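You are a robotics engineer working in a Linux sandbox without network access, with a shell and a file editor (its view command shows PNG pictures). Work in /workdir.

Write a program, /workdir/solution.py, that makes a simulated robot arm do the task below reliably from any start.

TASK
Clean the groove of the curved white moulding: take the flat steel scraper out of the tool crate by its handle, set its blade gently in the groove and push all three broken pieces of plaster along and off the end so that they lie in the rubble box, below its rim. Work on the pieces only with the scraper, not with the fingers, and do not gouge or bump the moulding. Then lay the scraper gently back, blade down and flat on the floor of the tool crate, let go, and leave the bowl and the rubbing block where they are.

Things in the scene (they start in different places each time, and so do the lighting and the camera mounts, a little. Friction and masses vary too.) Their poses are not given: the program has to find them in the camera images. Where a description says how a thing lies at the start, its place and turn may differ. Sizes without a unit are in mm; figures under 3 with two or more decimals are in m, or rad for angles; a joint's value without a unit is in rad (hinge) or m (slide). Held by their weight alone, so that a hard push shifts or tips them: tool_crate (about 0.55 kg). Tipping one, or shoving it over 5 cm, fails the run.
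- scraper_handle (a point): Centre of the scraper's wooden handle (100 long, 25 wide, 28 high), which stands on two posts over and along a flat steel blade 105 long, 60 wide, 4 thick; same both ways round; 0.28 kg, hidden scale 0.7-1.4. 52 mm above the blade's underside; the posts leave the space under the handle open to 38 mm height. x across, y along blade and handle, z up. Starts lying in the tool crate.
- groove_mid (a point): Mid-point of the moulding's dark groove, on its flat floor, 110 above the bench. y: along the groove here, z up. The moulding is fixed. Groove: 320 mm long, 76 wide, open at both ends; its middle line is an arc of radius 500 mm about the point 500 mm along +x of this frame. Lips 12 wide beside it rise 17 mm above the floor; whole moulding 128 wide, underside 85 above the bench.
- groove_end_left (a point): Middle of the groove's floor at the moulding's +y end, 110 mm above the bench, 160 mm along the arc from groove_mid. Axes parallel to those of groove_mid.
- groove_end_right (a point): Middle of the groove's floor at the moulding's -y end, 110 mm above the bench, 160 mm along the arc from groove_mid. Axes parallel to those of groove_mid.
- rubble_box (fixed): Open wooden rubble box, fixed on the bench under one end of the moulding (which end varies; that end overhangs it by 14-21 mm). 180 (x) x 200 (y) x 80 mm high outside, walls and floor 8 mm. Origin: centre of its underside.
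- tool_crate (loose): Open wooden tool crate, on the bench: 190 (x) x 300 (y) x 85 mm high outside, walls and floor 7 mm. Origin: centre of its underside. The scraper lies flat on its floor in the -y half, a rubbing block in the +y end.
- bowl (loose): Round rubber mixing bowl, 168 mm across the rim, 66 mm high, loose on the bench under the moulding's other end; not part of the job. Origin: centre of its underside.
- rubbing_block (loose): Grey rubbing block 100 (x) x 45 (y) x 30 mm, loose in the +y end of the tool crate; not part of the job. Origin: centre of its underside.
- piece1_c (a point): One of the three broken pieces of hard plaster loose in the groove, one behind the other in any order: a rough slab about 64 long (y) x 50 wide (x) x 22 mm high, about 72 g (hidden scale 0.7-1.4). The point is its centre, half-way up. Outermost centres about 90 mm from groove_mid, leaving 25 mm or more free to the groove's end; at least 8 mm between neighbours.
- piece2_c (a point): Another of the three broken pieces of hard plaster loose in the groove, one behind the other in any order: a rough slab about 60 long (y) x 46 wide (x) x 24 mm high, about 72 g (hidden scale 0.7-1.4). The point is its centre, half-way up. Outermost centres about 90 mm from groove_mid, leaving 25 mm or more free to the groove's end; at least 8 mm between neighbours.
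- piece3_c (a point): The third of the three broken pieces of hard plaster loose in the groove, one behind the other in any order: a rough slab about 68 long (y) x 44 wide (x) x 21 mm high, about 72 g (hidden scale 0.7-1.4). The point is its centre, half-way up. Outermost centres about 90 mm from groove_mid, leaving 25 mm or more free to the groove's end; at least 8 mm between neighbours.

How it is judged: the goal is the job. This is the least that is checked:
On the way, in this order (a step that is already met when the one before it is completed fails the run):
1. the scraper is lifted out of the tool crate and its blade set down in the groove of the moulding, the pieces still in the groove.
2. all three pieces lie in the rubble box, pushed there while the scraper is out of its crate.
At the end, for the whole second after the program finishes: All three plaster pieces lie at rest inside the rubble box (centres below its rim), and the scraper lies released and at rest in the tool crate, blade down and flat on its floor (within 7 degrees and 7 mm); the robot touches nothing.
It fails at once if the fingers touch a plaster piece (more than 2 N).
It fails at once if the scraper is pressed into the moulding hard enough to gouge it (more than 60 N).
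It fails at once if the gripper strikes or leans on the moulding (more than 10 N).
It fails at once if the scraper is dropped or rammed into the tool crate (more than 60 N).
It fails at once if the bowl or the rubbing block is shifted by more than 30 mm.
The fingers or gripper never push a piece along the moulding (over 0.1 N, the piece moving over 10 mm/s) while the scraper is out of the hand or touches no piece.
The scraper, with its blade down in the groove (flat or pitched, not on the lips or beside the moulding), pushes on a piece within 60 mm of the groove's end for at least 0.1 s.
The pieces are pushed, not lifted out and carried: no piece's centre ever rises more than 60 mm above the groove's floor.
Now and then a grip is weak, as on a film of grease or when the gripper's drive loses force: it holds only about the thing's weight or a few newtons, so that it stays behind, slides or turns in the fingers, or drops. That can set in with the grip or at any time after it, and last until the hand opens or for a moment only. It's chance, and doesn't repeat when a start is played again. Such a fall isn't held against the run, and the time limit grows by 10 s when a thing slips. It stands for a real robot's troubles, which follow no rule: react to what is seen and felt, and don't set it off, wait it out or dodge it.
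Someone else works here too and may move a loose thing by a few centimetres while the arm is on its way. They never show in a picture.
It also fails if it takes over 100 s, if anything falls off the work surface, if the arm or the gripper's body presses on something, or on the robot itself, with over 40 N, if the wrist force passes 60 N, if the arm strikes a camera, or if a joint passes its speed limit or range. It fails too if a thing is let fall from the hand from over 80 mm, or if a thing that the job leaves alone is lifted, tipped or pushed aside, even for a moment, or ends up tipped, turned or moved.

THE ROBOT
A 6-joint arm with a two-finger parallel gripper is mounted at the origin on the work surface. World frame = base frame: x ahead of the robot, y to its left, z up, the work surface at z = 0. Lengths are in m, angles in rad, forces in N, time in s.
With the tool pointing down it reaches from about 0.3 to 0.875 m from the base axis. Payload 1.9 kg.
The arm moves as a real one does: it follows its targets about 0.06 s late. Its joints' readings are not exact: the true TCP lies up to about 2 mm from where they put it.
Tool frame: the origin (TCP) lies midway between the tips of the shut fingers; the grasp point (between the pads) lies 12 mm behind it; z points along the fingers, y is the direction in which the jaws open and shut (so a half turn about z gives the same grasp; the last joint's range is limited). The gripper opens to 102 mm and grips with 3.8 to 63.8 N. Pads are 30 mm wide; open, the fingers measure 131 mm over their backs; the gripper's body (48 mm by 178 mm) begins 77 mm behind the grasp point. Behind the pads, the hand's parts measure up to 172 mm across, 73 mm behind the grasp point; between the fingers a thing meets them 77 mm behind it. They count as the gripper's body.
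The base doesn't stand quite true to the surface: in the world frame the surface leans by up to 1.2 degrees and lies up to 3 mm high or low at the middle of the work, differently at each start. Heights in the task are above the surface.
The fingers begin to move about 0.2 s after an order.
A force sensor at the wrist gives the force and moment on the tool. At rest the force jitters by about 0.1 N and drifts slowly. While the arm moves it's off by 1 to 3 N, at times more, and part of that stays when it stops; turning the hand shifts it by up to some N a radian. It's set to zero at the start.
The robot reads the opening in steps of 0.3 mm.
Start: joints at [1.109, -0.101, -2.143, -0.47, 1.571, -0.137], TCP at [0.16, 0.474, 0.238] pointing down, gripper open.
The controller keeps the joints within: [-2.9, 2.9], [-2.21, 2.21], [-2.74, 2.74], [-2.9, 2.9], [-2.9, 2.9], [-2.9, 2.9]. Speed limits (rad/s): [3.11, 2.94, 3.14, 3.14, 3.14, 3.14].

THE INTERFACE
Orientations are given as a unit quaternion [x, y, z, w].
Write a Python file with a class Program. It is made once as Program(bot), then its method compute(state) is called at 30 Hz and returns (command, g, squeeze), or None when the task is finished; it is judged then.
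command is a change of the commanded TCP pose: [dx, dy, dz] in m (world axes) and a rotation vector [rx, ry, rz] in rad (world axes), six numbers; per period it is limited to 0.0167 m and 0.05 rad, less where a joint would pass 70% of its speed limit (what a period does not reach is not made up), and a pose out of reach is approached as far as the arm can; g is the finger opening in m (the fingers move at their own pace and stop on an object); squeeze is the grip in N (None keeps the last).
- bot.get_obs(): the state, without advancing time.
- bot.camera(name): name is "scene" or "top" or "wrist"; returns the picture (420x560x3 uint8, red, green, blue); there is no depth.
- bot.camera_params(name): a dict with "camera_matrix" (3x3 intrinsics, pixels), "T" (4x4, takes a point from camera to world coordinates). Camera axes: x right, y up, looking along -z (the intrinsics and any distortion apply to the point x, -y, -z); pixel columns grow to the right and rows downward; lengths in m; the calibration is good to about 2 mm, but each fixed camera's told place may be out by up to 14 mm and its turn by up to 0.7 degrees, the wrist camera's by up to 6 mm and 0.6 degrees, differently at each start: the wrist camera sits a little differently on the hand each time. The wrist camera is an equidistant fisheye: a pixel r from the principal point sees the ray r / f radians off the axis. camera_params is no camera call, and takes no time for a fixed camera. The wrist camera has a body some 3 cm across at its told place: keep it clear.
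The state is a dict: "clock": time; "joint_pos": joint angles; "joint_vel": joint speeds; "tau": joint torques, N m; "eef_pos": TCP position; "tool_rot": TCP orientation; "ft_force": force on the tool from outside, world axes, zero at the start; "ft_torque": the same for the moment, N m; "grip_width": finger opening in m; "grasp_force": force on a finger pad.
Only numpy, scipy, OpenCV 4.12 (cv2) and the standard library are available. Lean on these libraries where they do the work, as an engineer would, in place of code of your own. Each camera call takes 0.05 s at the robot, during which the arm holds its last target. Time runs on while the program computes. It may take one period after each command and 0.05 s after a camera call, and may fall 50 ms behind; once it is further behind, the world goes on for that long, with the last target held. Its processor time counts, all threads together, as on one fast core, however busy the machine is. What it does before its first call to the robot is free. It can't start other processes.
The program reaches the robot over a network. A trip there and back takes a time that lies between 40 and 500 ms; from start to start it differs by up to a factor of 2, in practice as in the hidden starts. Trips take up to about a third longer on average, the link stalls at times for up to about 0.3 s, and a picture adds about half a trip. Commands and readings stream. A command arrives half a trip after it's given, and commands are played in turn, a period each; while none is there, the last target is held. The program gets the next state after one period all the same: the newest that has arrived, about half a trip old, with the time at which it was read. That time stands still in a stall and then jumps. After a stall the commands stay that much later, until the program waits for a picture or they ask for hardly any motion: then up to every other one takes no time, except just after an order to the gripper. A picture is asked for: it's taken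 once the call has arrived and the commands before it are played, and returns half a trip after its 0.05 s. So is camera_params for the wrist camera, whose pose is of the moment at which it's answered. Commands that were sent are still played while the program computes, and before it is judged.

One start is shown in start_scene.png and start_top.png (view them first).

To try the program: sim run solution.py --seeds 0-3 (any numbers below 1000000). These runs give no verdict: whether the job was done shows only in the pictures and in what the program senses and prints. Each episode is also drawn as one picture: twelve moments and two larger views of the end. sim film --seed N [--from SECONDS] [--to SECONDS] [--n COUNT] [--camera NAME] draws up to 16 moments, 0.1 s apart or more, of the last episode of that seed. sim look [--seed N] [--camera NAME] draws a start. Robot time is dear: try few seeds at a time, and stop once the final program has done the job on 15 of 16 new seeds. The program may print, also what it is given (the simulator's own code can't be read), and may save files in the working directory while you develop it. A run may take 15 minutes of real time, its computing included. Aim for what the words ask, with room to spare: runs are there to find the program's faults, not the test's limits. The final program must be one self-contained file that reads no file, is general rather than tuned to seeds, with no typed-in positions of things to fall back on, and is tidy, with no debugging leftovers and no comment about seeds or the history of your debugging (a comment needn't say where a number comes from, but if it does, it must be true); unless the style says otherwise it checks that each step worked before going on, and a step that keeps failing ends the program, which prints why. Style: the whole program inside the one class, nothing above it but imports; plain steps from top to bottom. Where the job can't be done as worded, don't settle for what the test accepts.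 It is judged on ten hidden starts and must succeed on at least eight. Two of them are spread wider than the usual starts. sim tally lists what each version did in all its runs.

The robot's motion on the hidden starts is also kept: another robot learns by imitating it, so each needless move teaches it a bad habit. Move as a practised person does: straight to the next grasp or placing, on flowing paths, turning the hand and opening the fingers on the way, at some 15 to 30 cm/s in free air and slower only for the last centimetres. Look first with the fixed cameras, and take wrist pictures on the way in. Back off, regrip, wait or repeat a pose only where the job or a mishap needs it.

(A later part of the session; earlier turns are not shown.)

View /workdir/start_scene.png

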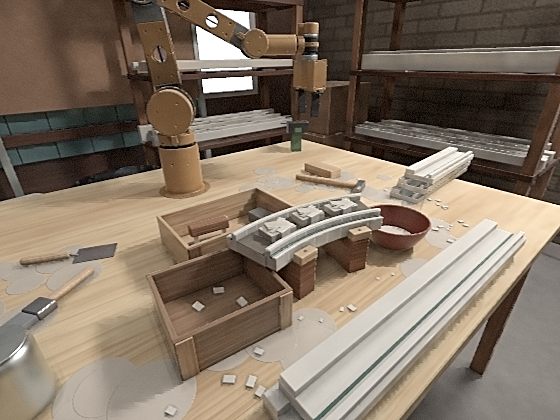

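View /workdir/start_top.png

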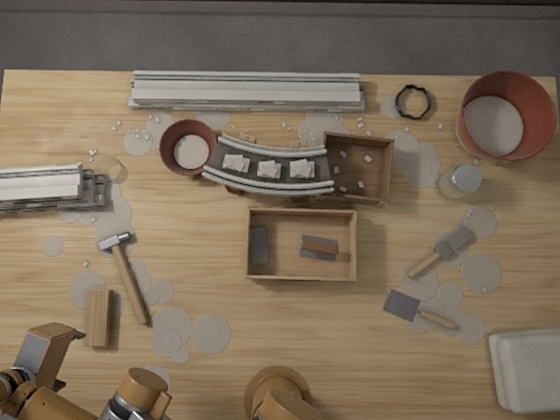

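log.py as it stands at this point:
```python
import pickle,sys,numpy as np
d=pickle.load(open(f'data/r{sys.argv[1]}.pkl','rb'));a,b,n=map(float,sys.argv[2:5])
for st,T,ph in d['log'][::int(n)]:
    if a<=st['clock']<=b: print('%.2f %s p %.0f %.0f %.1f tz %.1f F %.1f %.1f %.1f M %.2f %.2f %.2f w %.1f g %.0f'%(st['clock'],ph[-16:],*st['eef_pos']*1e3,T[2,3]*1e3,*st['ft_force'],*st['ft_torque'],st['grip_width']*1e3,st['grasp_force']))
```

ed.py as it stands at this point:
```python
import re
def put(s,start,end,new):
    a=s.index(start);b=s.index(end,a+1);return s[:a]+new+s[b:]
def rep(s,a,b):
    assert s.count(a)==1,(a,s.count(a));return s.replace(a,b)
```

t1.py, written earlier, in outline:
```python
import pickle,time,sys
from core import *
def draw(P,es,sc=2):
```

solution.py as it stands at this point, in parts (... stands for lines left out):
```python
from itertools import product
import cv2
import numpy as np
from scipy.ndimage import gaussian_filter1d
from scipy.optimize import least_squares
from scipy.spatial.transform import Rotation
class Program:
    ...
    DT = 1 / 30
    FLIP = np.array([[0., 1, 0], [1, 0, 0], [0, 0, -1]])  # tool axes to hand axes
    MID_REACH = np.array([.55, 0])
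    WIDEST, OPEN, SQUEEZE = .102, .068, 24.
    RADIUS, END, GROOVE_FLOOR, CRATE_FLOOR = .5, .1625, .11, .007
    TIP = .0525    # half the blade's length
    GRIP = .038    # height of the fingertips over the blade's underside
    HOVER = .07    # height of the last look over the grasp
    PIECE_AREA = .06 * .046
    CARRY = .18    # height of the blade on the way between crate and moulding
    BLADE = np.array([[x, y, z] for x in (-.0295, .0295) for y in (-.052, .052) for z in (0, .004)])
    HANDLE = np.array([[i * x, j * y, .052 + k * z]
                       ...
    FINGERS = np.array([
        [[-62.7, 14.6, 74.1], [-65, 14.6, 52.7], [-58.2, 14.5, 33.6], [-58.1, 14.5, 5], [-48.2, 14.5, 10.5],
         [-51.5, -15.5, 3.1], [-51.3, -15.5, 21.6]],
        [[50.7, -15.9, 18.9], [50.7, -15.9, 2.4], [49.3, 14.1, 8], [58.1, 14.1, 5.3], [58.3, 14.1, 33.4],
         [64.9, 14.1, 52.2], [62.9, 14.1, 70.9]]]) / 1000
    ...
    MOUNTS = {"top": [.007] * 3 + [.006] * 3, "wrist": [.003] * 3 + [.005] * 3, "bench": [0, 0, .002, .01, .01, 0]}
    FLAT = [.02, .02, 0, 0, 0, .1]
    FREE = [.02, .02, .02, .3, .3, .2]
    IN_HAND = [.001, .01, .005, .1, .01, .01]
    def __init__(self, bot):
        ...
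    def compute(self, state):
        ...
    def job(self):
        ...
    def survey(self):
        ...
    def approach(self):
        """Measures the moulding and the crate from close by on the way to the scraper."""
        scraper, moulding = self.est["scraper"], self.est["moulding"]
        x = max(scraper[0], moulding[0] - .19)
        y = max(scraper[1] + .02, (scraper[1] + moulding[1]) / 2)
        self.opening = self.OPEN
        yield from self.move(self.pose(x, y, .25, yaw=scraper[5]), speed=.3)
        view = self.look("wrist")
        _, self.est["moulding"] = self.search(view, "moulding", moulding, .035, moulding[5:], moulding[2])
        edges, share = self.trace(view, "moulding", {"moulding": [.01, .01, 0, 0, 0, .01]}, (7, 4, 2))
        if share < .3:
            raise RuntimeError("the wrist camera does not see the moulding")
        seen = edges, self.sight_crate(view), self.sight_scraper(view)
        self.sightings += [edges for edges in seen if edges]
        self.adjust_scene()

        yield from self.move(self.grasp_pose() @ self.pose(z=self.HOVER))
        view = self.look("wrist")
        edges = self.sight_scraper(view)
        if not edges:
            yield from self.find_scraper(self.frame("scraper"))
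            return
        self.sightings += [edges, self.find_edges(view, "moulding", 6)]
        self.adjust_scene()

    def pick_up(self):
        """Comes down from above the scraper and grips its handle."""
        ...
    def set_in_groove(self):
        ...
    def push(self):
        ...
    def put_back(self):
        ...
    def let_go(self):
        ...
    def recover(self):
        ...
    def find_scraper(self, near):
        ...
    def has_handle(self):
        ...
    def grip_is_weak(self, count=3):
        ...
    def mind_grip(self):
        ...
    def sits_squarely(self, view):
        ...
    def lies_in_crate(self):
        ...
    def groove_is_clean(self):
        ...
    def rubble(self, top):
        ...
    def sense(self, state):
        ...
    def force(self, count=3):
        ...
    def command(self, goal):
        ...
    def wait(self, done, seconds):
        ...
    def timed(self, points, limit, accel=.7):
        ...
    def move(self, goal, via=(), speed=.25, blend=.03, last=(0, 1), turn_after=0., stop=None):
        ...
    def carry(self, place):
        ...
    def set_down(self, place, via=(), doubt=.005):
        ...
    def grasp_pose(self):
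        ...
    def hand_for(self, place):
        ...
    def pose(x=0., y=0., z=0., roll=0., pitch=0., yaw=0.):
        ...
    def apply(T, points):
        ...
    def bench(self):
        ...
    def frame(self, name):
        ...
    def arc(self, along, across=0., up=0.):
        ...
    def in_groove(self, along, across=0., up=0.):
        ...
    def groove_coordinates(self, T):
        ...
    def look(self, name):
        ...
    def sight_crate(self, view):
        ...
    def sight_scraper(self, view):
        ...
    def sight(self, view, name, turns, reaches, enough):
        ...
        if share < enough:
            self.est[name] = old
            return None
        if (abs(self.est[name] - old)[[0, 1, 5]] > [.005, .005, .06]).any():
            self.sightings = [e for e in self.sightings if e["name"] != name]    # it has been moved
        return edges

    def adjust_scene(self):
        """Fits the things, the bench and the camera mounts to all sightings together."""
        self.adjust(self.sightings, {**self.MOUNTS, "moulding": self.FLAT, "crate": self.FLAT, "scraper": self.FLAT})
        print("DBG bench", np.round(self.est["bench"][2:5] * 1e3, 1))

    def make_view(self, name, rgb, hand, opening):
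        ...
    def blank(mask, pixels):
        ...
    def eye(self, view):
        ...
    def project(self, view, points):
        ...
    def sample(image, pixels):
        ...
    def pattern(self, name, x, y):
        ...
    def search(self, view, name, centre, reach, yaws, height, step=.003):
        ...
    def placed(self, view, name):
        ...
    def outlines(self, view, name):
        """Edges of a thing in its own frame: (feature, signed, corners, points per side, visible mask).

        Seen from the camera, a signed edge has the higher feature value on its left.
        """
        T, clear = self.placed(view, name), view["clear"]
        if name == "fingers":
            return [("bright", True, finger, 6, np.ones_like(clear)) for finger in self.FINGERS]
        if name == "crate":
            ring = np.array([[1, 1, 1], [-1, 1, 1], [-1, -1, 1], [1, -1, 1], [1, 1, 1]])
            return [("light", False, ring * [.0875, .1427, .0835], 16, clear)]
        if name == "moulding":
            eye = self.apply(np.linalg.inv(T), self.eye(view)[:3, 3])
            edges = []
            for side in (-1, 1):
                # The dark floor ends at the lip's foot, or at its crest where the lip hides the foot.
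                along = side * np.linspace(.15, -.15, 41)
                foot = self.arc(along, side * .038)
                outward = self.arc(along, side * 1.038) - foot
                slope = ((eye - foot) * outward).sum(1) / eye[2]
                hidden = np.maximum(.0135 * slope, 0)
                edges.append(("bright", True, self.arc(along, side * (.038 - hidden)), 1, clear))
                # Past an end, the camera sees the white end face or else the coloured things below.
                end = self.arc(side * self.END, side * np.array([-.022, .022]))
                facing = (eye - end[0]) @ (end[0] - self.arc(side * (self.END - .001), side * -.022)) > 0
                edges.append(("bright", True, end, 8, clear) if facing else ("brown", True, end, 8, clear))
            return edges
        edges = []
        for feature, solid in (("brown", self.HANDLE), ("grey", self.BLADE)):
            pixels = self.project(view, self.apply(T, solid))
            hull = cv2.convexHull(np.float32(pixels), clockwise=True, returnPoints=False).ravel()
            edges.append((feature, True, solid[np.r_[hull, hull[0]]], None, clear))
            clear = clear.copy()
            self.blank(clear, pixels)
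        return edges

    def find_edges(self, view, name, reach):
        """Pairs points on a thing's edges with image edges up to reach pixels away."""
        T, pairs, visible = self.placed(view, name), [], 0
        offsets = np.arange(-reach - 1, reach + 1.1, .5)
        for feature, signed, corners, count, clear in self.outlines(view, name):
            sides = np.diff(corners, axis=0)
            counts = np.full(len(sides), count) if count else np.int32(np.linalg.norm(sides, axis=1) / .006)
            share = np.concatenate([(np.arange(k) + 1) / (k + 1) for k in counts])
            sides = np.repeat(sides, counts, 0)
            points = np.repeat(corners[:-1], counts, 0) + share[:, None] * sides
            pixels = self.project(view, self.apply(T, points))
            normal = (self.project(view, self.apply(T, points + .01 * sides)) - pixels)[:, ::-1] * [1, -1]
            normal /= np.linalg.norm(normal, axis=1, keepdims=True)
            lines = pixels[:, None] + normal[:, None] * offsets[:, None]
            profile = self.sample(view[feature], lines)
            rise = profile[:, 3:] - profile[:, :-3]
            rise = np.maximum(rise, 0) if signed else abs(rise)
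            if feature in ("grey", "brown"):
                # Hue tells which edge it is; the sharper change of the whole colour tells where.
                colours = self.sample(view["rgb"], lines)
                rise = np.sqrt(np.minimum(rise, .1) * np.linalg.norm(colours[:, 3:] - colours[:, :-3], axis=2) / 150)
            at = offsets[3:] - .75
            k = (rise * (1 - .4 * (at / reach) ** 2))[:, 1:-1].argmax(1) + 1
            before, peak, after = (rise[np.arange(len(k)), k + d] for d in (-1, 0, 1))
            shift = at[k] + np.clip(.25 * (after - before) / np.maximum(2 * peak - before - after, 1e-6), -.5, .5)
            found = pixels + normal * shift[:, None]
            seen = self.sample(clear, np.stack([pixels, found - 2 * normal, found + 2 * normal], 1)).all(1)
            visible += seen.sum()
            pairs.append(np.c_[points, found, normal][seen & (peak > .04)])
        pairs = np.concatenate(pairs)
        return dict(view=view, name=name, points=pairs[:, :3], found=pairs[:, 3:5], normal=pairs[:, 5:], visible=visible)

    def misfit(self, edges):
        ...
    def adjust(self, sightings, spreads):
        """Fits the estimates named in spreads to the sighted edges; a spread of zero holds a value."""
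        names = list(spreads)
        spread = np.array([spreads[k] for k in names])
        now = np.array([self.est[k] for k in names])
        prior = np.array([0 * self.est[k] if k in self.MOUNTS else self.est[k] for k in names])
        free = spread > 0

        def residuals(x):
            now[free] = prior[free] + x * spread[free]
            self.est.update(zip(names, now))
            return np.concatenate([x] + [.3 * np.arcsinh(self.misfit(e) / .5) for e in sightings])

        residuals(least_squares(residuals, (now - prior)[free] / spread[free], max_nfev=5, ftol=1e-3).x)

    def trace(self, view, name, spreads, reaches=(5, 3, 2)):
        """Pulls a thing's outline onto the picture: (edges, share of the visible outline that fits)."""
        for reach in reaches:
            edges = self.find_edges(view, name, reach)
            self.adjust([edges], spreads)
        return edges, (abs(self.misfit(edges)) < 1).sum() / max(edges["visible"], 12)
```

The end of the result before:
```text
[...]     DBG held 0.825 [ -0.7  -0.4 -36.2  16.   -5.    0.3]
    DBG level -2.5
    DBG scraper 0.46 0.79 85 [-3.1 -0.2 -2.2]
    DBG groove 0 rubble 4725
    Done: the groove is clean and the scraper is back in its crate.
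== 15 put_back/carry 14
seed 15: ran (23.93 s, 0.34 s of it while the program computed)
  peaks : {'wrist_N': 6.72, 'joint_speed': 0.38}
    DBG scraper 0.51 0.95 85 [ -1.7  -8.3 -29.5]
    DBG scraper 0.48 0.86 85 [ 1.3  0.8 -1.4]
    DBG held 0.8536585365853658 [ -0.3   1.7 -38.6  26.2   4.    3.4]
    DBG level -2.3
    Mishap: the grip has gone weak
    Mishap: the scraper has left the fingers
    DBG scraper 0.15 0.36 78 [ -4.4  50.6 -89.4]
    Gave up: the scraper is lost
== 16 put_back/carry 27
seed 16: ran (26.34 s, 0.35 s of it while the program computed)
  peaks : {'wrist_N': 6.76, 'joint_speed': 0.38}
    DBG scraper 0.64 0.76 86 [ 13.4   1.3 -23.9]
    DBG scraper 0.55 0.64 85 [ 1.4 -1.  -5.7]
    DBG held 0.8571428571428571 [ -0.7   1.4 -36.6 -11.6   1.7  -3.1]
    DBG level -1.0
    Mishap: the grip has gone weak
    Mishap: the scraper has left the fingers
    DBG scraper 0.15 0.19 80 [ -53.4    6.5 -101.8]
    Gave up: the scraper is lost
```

```bash
cd /workdir; sed 's/\[2:\]/[-3:]/' show.py > show3.py; python3 show3.py 10 12 13 15 16;  python3 log.py 13 6.3 7.6 2
```

View /workdir/m1.png

```text
6.31 pick_up/move p 448 80 71.4 tz 51.4 F 0.2 0.4 -0.2 M -0.02 0.01 0.01 w 68.2 g 0
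6.38 pick_up/move p 449 80 67.3 tz 49.4 F 0.8 -0.3 0.3 M -0.02 0.01 -0.00 w 68.2 g 0
6.45 pick_up/move p 449 80 63.3 tz 49.0 F 0.6 -0.3 0.4 M -0.02 -0.00 0.00 w 68.2 g 0
6.52 pick_up/move p 449 80 58.9 tz 49.0 F 0.9 -0.2 -0.5 M -0.01 0.00 0.01 w 68.2 g 0
6.58 pick_up/wait p 449 80 54.7 tz 49.0 F 1.0 -0.5 -0.3 M -0.01 -0.00 0.00 w 68.2 g 0
6.65 pick_up/wait p 448 80 49.9 tz 49.0 F 0.0 -0.2 -1.0 M -0.02 0.01 0.00 w 68.2 g 0
6.72 pick_up/wait p 448 80 47.6 tz 49.0 F -0.4 -0.7 -0.9 M -0.02 0.01 0.01 w 68.2 g 0
6.78 pick_up/wait p 448 80 47.8 tz 49.0 F 0.6 -0.3 -0.3 M -0.02 0.01 -0.00 w 68.2 g 0
6.85 pick_up/wait p 449 80 48.9 tz 49.0 F 0.0 -0.4 0.1 M -0.01 0.00 0.00 w 68.2 g 0
6.91 pick_up/wait p 449 80 49.6 tz 49.0 F -0.2 -0.1 0.1 M -0.01 0.00 -0.00 w 68.2 g 0
6.98 pick_up/wait p 449 80 49.9 tz 49.0 F 0.2 -0.2 -0.0 M -0.01 -0.01 0.00 w 67.5 g 0
7.05 pick_up/wait p 449 80 49.9 tz 49.0 F 0.2 -0.3 0.1 M -0.02 0.01 -0.00 w 55.7 g 0
7.12 pick_up/wait p 449 80 49.9 tz 49.0 F 0.2 -0.1 -0.0 M -0.01 0.00 0.00 w 37.7 g 0
7.17 roove/carry/move p 449 80 50.0 tz 49.0 F 1.7 0.2 -0.4 M 0.00 -0.18 0.00 w 24.9 g 24
7.24 roove/carry/move p 449 80 49.9 tz 49.6 F 0.1 -0.1 0.8 M -0.02 0.12 0.01 w 24.9 g 24
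7.32 roove/carry/move p 449 80 50.0 tz 51.6 F 0.1 -0.2 1.1 M -0.01 0.10 0.01 w 24.9 g 24
7.38 roove/carry/move p 449 80 49.9 tz 56.1 F 0.1 -0.2 1.1 M 0.01 0.18 0.01 w 24.9 g 24
7.45 roove/carry/move p 449 80 49.8 tz 63.8 F 1.1 -0.2 2.5 M -0.00 -0.10 -0.00 w 24.9 g 24
7.51 roove/carry/move p 449 80 49.8 tz 74.6 F 1.1 -0.1 2.5 M -0.01 -0.08 0.00 w 24.9 g 24
7.58 roove/carry/move p 449 80 49.8 tz 88.5 F 0.6 -0.7 -0.5 M -0.01 -0.05 0.00 w 24.9 g 24
```

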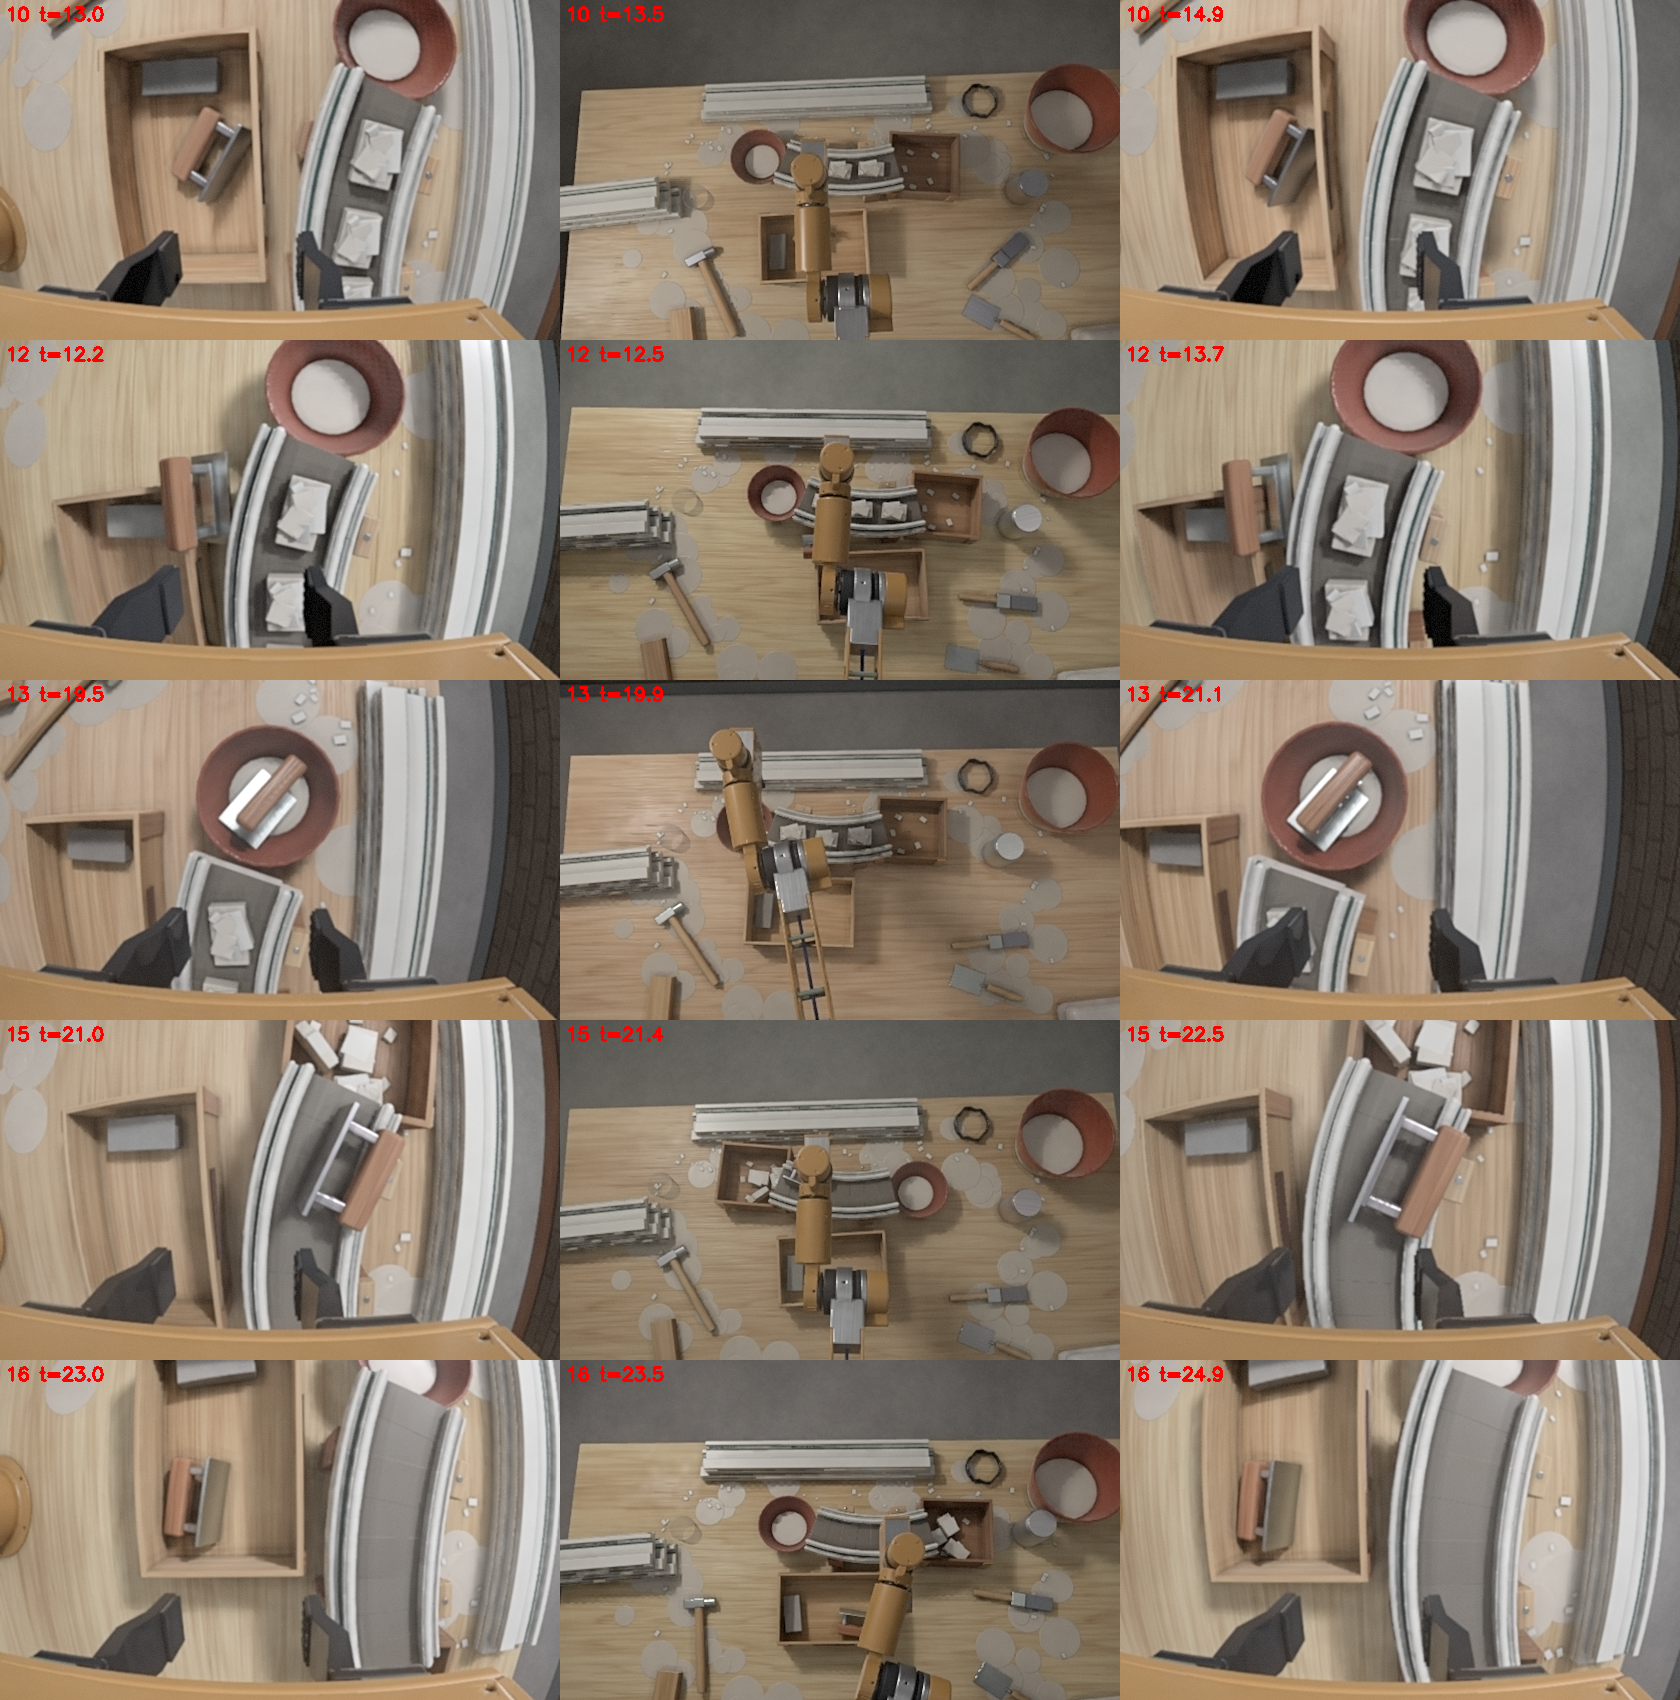

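```bash
cd /workdir; python3 - <<'E'
from ed import *
s=open('solution.py').read()
s=rep(s,'''    def adjust_scene(self):''','''    def sight_fallen(self, views, near):
        """Finds the scraper in any attitude from two views; returns how well its outline shows."""
        step, half = .003, 22
        X, Y = np.mgrid[-75:76, -75:76] * step + np.reshape(near[:2], (2, 1, 1))
        x, y = np.mgrid[-half:half + 1, -half:half + 1] * step
        bars = {}
        for yaw in np.radians(np.arange(-90, 90, 7.5)):
            out = np.maximum(abs(x * np.cos(yaw) + y * np.sin(yaw)) - .013, abs(y * np.cos(yaw) - x * np.sin(yaw)) - .048)
            inside, around = out < -.001, abs(out - .008) < .005
            bars[yaw] = np.float32(inside / inside.sum() - around / around.sum())

        # First the handle: a bar of its colour, at a height at which both views agree.
        likeness = [np.float32(np.exp(-((view["red"] - self.handle_hue[0]) / .07) ** 2
                                      - ((view["brown"] - self.handle_hue[1]) / .3) ** 2) * view["clear"]) for view in views]
        peaks = []
        for z in np.arange(.015, .2, .006):
            points = self.apply(self.bench(), np.dstack([X, Y, np.full(X.shape, z)]))
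            plan = sum(self.sample(like, self.project(view, points)) for view, like in zip(views, likeness))
            for yaw, bar in bars.items():
                _, peak, _, (j, i) = cv2.minMaxLoc(cv2.matchTemplate(plan, bar, cv2.TM_CCORR))
                peaks.append((peak, X[i + half, 0], Y[0, j + half], z, yaw))
        _, *centre, yaw = max(peaks)

        # Then the blade: the turn about the handle that puts the whole outline on edges.
        def refine(estimate, reaches):
            self.est["fallen"] = estimate
            for reach in reaches:
                self.adjust([self.find_edges(view, "fallen", reach) for view in views], {"fallen": self.FREE})
            edges = [self.find_edges(view, "fallen", 4) for view in views]
            fitting = sum((abs(self.misfit(e)) < 1).sum() for e in edges)
            return fitting / max(sum(e["visible"] for e in edges), 100), self.est["fallen"].copy()

        tries = []
        for roll, pitch in product((-.5, 0, .5), np.linspace(-1.85, 1.85, 13)):
            origin = centre - self.pose(0, 0, 0, roll, pitch, yaw)[:3, 2] * .052
            tries.append(refine(np.r_[origin, roll, pitch, yaw], (9, 5)))
        tries.sort(key=lambda t: -t[0])
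        share, self.est["scraper"] = max((refine(t[1], (6, 4, 3, 2)) for t in tries[:6]), key=lambda t: t[0])
        print("DBG fallen", np.round(max(peaks), 3), round(share, 2), np.round(self.est["scraper"], 3), np.round([t[0] for t in tries[:12]], 2))
        return share

    def adjust_scene(self):''')
s=rep(s,'''            edges.append((feature, True, solid[np.r_[hull, hull[0]]], None, clear))''','''            # A tilted blade mirrors its surroundings, so any change of colour may be its edge.
            feature = "rgb" if (name, feature) == ("fallen", "grey") else feature
            edges.append((feature, True, solid[np.r_[hull, hull[0]]], None, clear))''')
s=rep(s,'''            rise = np.maximum(rise, 0) if signed else abs(rise)
''','''            if feature == "rgb":
                rise = np.linalg.norm(rise, axis=2) / 250
            rise = np.maximum(rise, 0) if signed else abs(rise)
''')
s=rep(s,'''        self.adjust_scene()

        yield from self.move(self.grasp''','''        self.adjust_scene()
        spots = self.project(view, self.apply(self.frame("scraper"), np.linspace([0, -.04, .06], [0, .04, .06], 30)))
        self.handle_hue = [np.median(self.sample(view[feature], spots[None])) for feature in ("red", "brown")]

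        yield from self.move(self.grasp''')
open('solution.py','w').write(s)
E
cat > t7.py <<'E'
import pickle,sys,time
from solution import *
from t1 import draw
from solution import Program
L=[]
for i in sys.argv[1:]:
    d=pickle.load(open(f'data/r{i}.pkl','rb'));P=Program(None);P.cameras=d['cameras']
    mv=lambda p:P.make_view(p['name'],p['rgb'],p['hand'],p['opening'])
    P.est=d['pics'][3]['est'];view=mv(d['pics'][2])
    spots = P.project(view, P.apply(P.frame("scraper"), np.linspace([0, -.04, .06], [0, .04, .06], 30)))
    P.handle_hue = [np.median(P.sample(view[f], spots[None])) for f in ("red", "brown")]
    np.set_printoptions(precision=3)
    P.est=d['est'];V=[mv(d['pics'][k]) for k in(-3,-1)];t=time.process_time()
    P.sight_fallen(V,V[0]['hand'][:2,3]+[0,.04]);print(P.handle_hue,time.process_time()-t);P.est['fallen']=P.est['scraper']
    v=V[0];lk=np.exp(-((v["red"] - P.handle_hue[0]) / .07) ** 2- ((v["brown"] - P.handle_hue[1]) / .3) ** 2)
    L.append(np.hstack([draw(P,[P.find_edges(v,'fallen',3)],2)[100:480,150:850] for v in V]+[cv2.resize(np.dstack([lk*255]*3),None,fx=2,fy=2)[100:480,150:850]]))
cv2.imwrite('m1.png',np.uint8(np.vstack(L).clip(0,255)))
E
OMP_NUM_THREADS=1 python3 t7.py 10 12 13 15 16
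```

View /workdir/m1.png

```text
DBG fallen [ 1.388  0.448  0.123  0.045 -0.524] 0.49 [ 0.486  0.092  0.03  -0.24  -1.825 -0.374] [0.34 0.33 0.32 0.29 0.29 0.28 0.28 0.27 0.27 0.26 0.25 0.25]
[np.float32(0.07203552), np.float32(0.40959033)] 1.168499479
DBG fallen [1.486 0.503 0.062 0.117 0.   ] 0.66 [ 0.528  0.064  0.061 -0.002 -0.619  0.057] [0.64 0.63 0.58 0.55 0.53 0.53 0.46 0.41 0.41 0.41 0.39 0.39]
[np.float32(0.07287371), np.float32(0.48869222)] 1.1131922750000003
DBG fallen [ 1.339  0.712  0.29   0.075 -0.785] 0.8 [ 0.7    0.279  0.021 -0.315  0.022 -0.694] [0.82 0.71 0.54 0.42 0.4  0.39 0.34 0.31 0.3  0.3  0.3  0.29]
[np.float32(0.06501483), np.float32(0.40657204)] 1.1749786049999997
DBG fallen [ 1.591  0.691  0.08   0.141 -0.393] 0.66 [ 0.646  0.101  0.122 -0.006  1.496 -0.43 ] [0.57 0.53 0.51 0.47 0.45 0.44 0.43 0.41 0.41 0.4  0.39 0.38]
[np.float32(0.07397725), np.float32(0.4327777)] 1.164897559
DBG fallen [ 1.573  0.379 -0.016  0.045 -0.131] 0.49 [ 0.424 -0.025  0.046 -0.127 -1.85  -0.044] [0.51 0.47 0.45 0.45 0.4  0.37 0.37 0.36 0.36 0.34 0.34 0.33]
[np.float32(0.07730189), np.float32(0.4764825)] 1.1699912700000006
```

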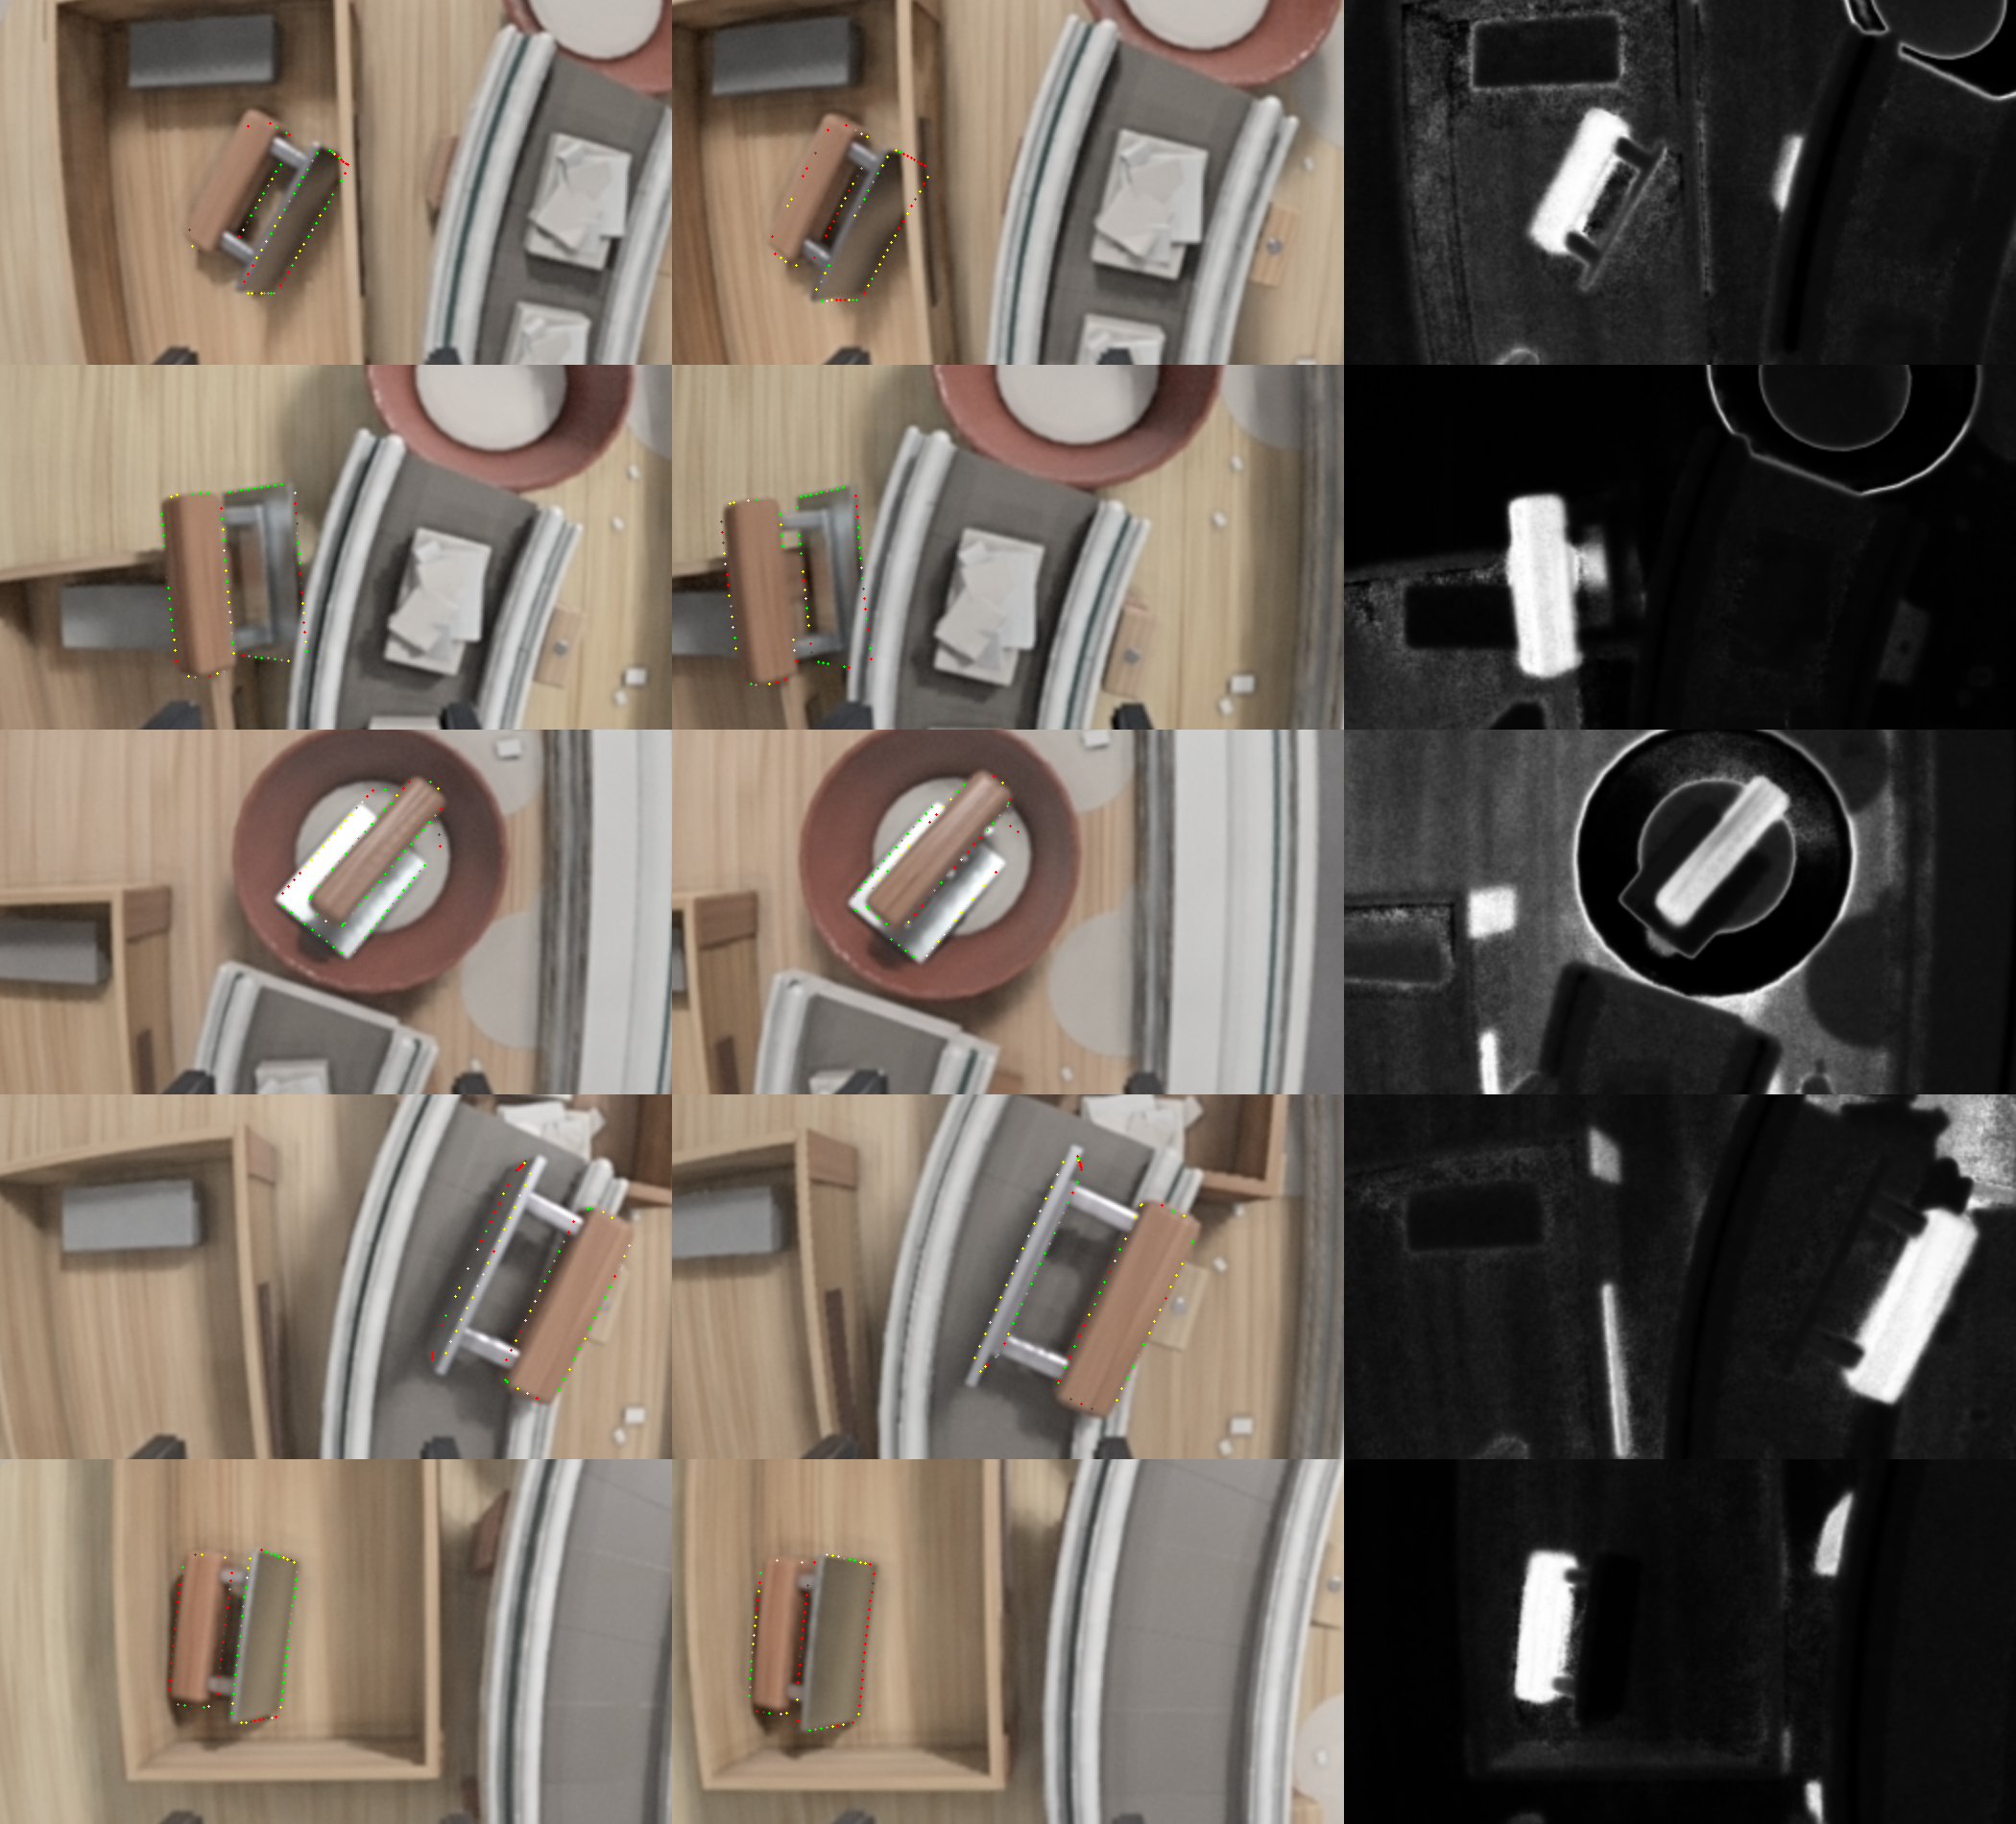

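```bash
cd /workdir; python3 - <<'E'
from ed import *
s=open('solution.py').read()
s=put(s,'        likeness = [np','        peaks = []','''        for view in views:
            unlike = ((view["red"] - self.handle_hue[0]) / .07) ** 2 + ((view["brown"] - self.handle_hue[1]) / .3) ** 2
            view["handle"] = np.float32(np.exp(-unlike) * view["clear"])
''')
s=rep(s,'self.sample(like, self.project(view, points)) for view, like in zip(views, likeness))','self.sample(view["handle"], self.project(view, points)) for view in views)')
s=put(s,'            # A tilted blade mirrors','            edges.append((feature','')
s=rep(s,'''        edges = []
        for feature, solid in (("brown", self.HANDLE), ("grey", self.BLADE)):''','''        # A fallen scraper's blade mirrors its surroundings, so any change of colour may be its edge.
        edges, features = [], ("handle", "rgb") if name == "fallen" else ("brown", "grey")
        for feature, solid in zip(features, (self.HANDLE, self.BLADE)):''')
s=rep(s,'if feature in ("grey", "brown"):','if feature in ("grey", "brown", "handle"):')
s=rep(s,'''                rise = np.sqrt(np.minimum(rise, .1) *''','''                rise = np.sqrt(np.minimum(rise, .4 if feature == "handle" else .1) *''')
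s=put(s,'        def residuals(x):','    def trace(','''        def residuals(x):
            now[free] = prior[free] + x * spread[free]
            self.est.update(zip(names, now))
            return np.concatenate([x] + [weight * self.misfit(e) for weight, e in zip(weights, sightings)])

        for _ in range(3):
            errors = [abs(self.misfit(e)) for e in sightings]
            weights = [.5 / np.hypot(1, error / max(np.median(np.r_[error, 0]), .6)) for error in errors]
            residuals(least_squares(residuals, (now - prior)[free] / spread[free], method="lm", ftol=.05).x)

''')
open('solution.py','w').write(s)
E
sed -i 's/v in V\]+\[cv2.resize(np.dstack.*/v in V]))/' t7.py
OMP_NUM_THREADS=1 python3 t7.py 10 12 13 15 16
cat > t8.py <<'E'
# replay the recorded pictures through survey + approach
import pickle,sys,time,io,contextlib
from solution import *
np.set_printoptions(precision=1,suppress=True,linewidth=170)
for i in sys.argv[1:]:
    d=pickle.load(open(f'data/r{i}.pkl','rb'));it=iter(d['pics'])
    class B:
        def camera_params(s,n):
            c=dict(d['cameras'][n])
            if n=='wrist':c['T']=P.hand@c['T']
            return c
    P=Program(B());P.sense(d['log'][0][0])
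    def look(n): p=next(it);return P.make_view(p['name'],p['rgb'],p['hand'],p['opening'])
    P.look=look;t=time.process_time()
    with contextlib.redirect_stdout(io.StringIO()): P.survey();list(P.approach())
    ph=[l[2] for l in d['log']]
    if 'push' not in ph: continue
    k=ph.index('push');g=max(j for j in range(k) if ph[j]=='pick_up/wait')+1
    H=lambda j:P.pose(*d['log'][j][0]['eef_pos'])
    grip=(np.linalg.inv(P.frame('scraper'))@H(g))[2,3]
    print(i,'bench',P.est['bench'][2:5]*1e3,'level %.1f'%((P.groove_coordinates(H(k))[2]-grip)*1e3),'way',P.way,P.in_groove(.16)[:3,3]*1e3,P.in_groove(-.16)[:3,3]*1e3,round(time.process_time()-t,2))
E
OMP_NUM_THREADS=1 python3 t8.py 2 3 4 5 6 7 8 9 11 14 15 16
```

```text
DBG fallen [ 1.388  0.448  0.123  0.045 -0.524] 0.49 [ 0.467  0.105 -0.023 -0.026 -0.602 -0.53 ] [0.48 0.48 0.46 0.42 0.4  0.39 0.39 0.38 0.38 0.36 0.36 0.35]
[np.float32(0.07203552), np.float32(0.40959033)] 1.628925491
DBG fallen [1.486 0.503 0.062 0.117 0.   ] 0.69 [ 0.528  0.064  0.061  0.001 -0.617  0.062] [0.69 0.64 0.6  0.56 0.54 0.5  0.43 0.43 0.4  0.39 0.39 0.37]
[np.float32(0.07287371), np.float32(0.48869222)] 1.5952496379999999
DBG fallen [ 1.339  0.712  0.29   0.075 -0.785] 0.83 [ 0.7    0.279  0.02  -0.313  0.026 -0.695] [0.83 0.71 0.45 0.4  0.39 0.36 0.34 0.32 0.29 0.28 0.26 0.26]
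[np.float32(0.06501483), np.float32(0.40657204)] 1.6437092319999995
DBG fallen [ 1.591  0.691  0.08   0.141 -0.393] 0.61 [ 0.646  0.101  0.122  0.002  1.495 -0.424] [0.56 0.47 0.45 0.44 0.44 0.44 0.44 0.44 0.43 0.42 0.35 0.35]
[np.float32(0.07397725), np.float32(0.4327777)] 1.5807373790000003
DBG fallen [ 1.573  0.379 -0.016  0.045 -0.131] 0.87 [ 0.423 -0.025  0.039 -0.015 -1.871 -0.142] [0.88 0.82 0.69 0.66 0.65 0.48 0.47 0.45 0.44 0.42 0.42 0.41]
[np.float32(0.07730189), np.float32(0.4764825)] 1.5615888719999997
4 bench [ 3.  -1.3  7.4] level 3.1 way 1 [651.1 210.5 112. ] [ 650.3 -104.1  112.4] 0.44
5 bench [ 2.5  4.4 -2.3] level -2.7 way 1 [671.8 154.8 113.4] [ 650.1 -159.1  112. ] 0.45
6 bench [ 3.7 -4.2 -0.3] level -4.5 way 1 [661.4  31.6 113.6] [ 658.7 -282.9  114.9] 0.44
7 bench [  4.5   4.6 -10.6] level 1.7 way -1 [671.5 159.4 116.5] [ 653.  -154.6  114.9] 0.43
8 bench [ 3.3  5.  -3.9] level -1.0 way 1 [646.6 165.2 114.5] [ 671.5 -148.4  113.1] 0.45
9 bench [2.5 1.  2.7] level -0.3 way 1 [666.4  99.2 112.3] [ 688.  -214.7  112. ] 0.45
11 bench [  0.7   1.1 -15.5] level 1.3 way 1 [653.1  41.6 112.4] [ 616.9 -270.9  111.5] 0.45
14 bench [ 2.6  5.1 -9.1] level 3.6 way 1 [658.9 135.9 114.3] [ 688.4 -177.3  113. ] 0.48
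15 bench [  2.1   4.3 -10.6] level -3.0 way 1 [670.4 169.1 114.1] [ 639.2 -143.9  112.4] 0.47
16 bench [ 4.7  3.7 -0.4] level -2.0 way -1 [651.1  98.9 115.1] [ 638.1 -215.4  114. ] 0.48
```

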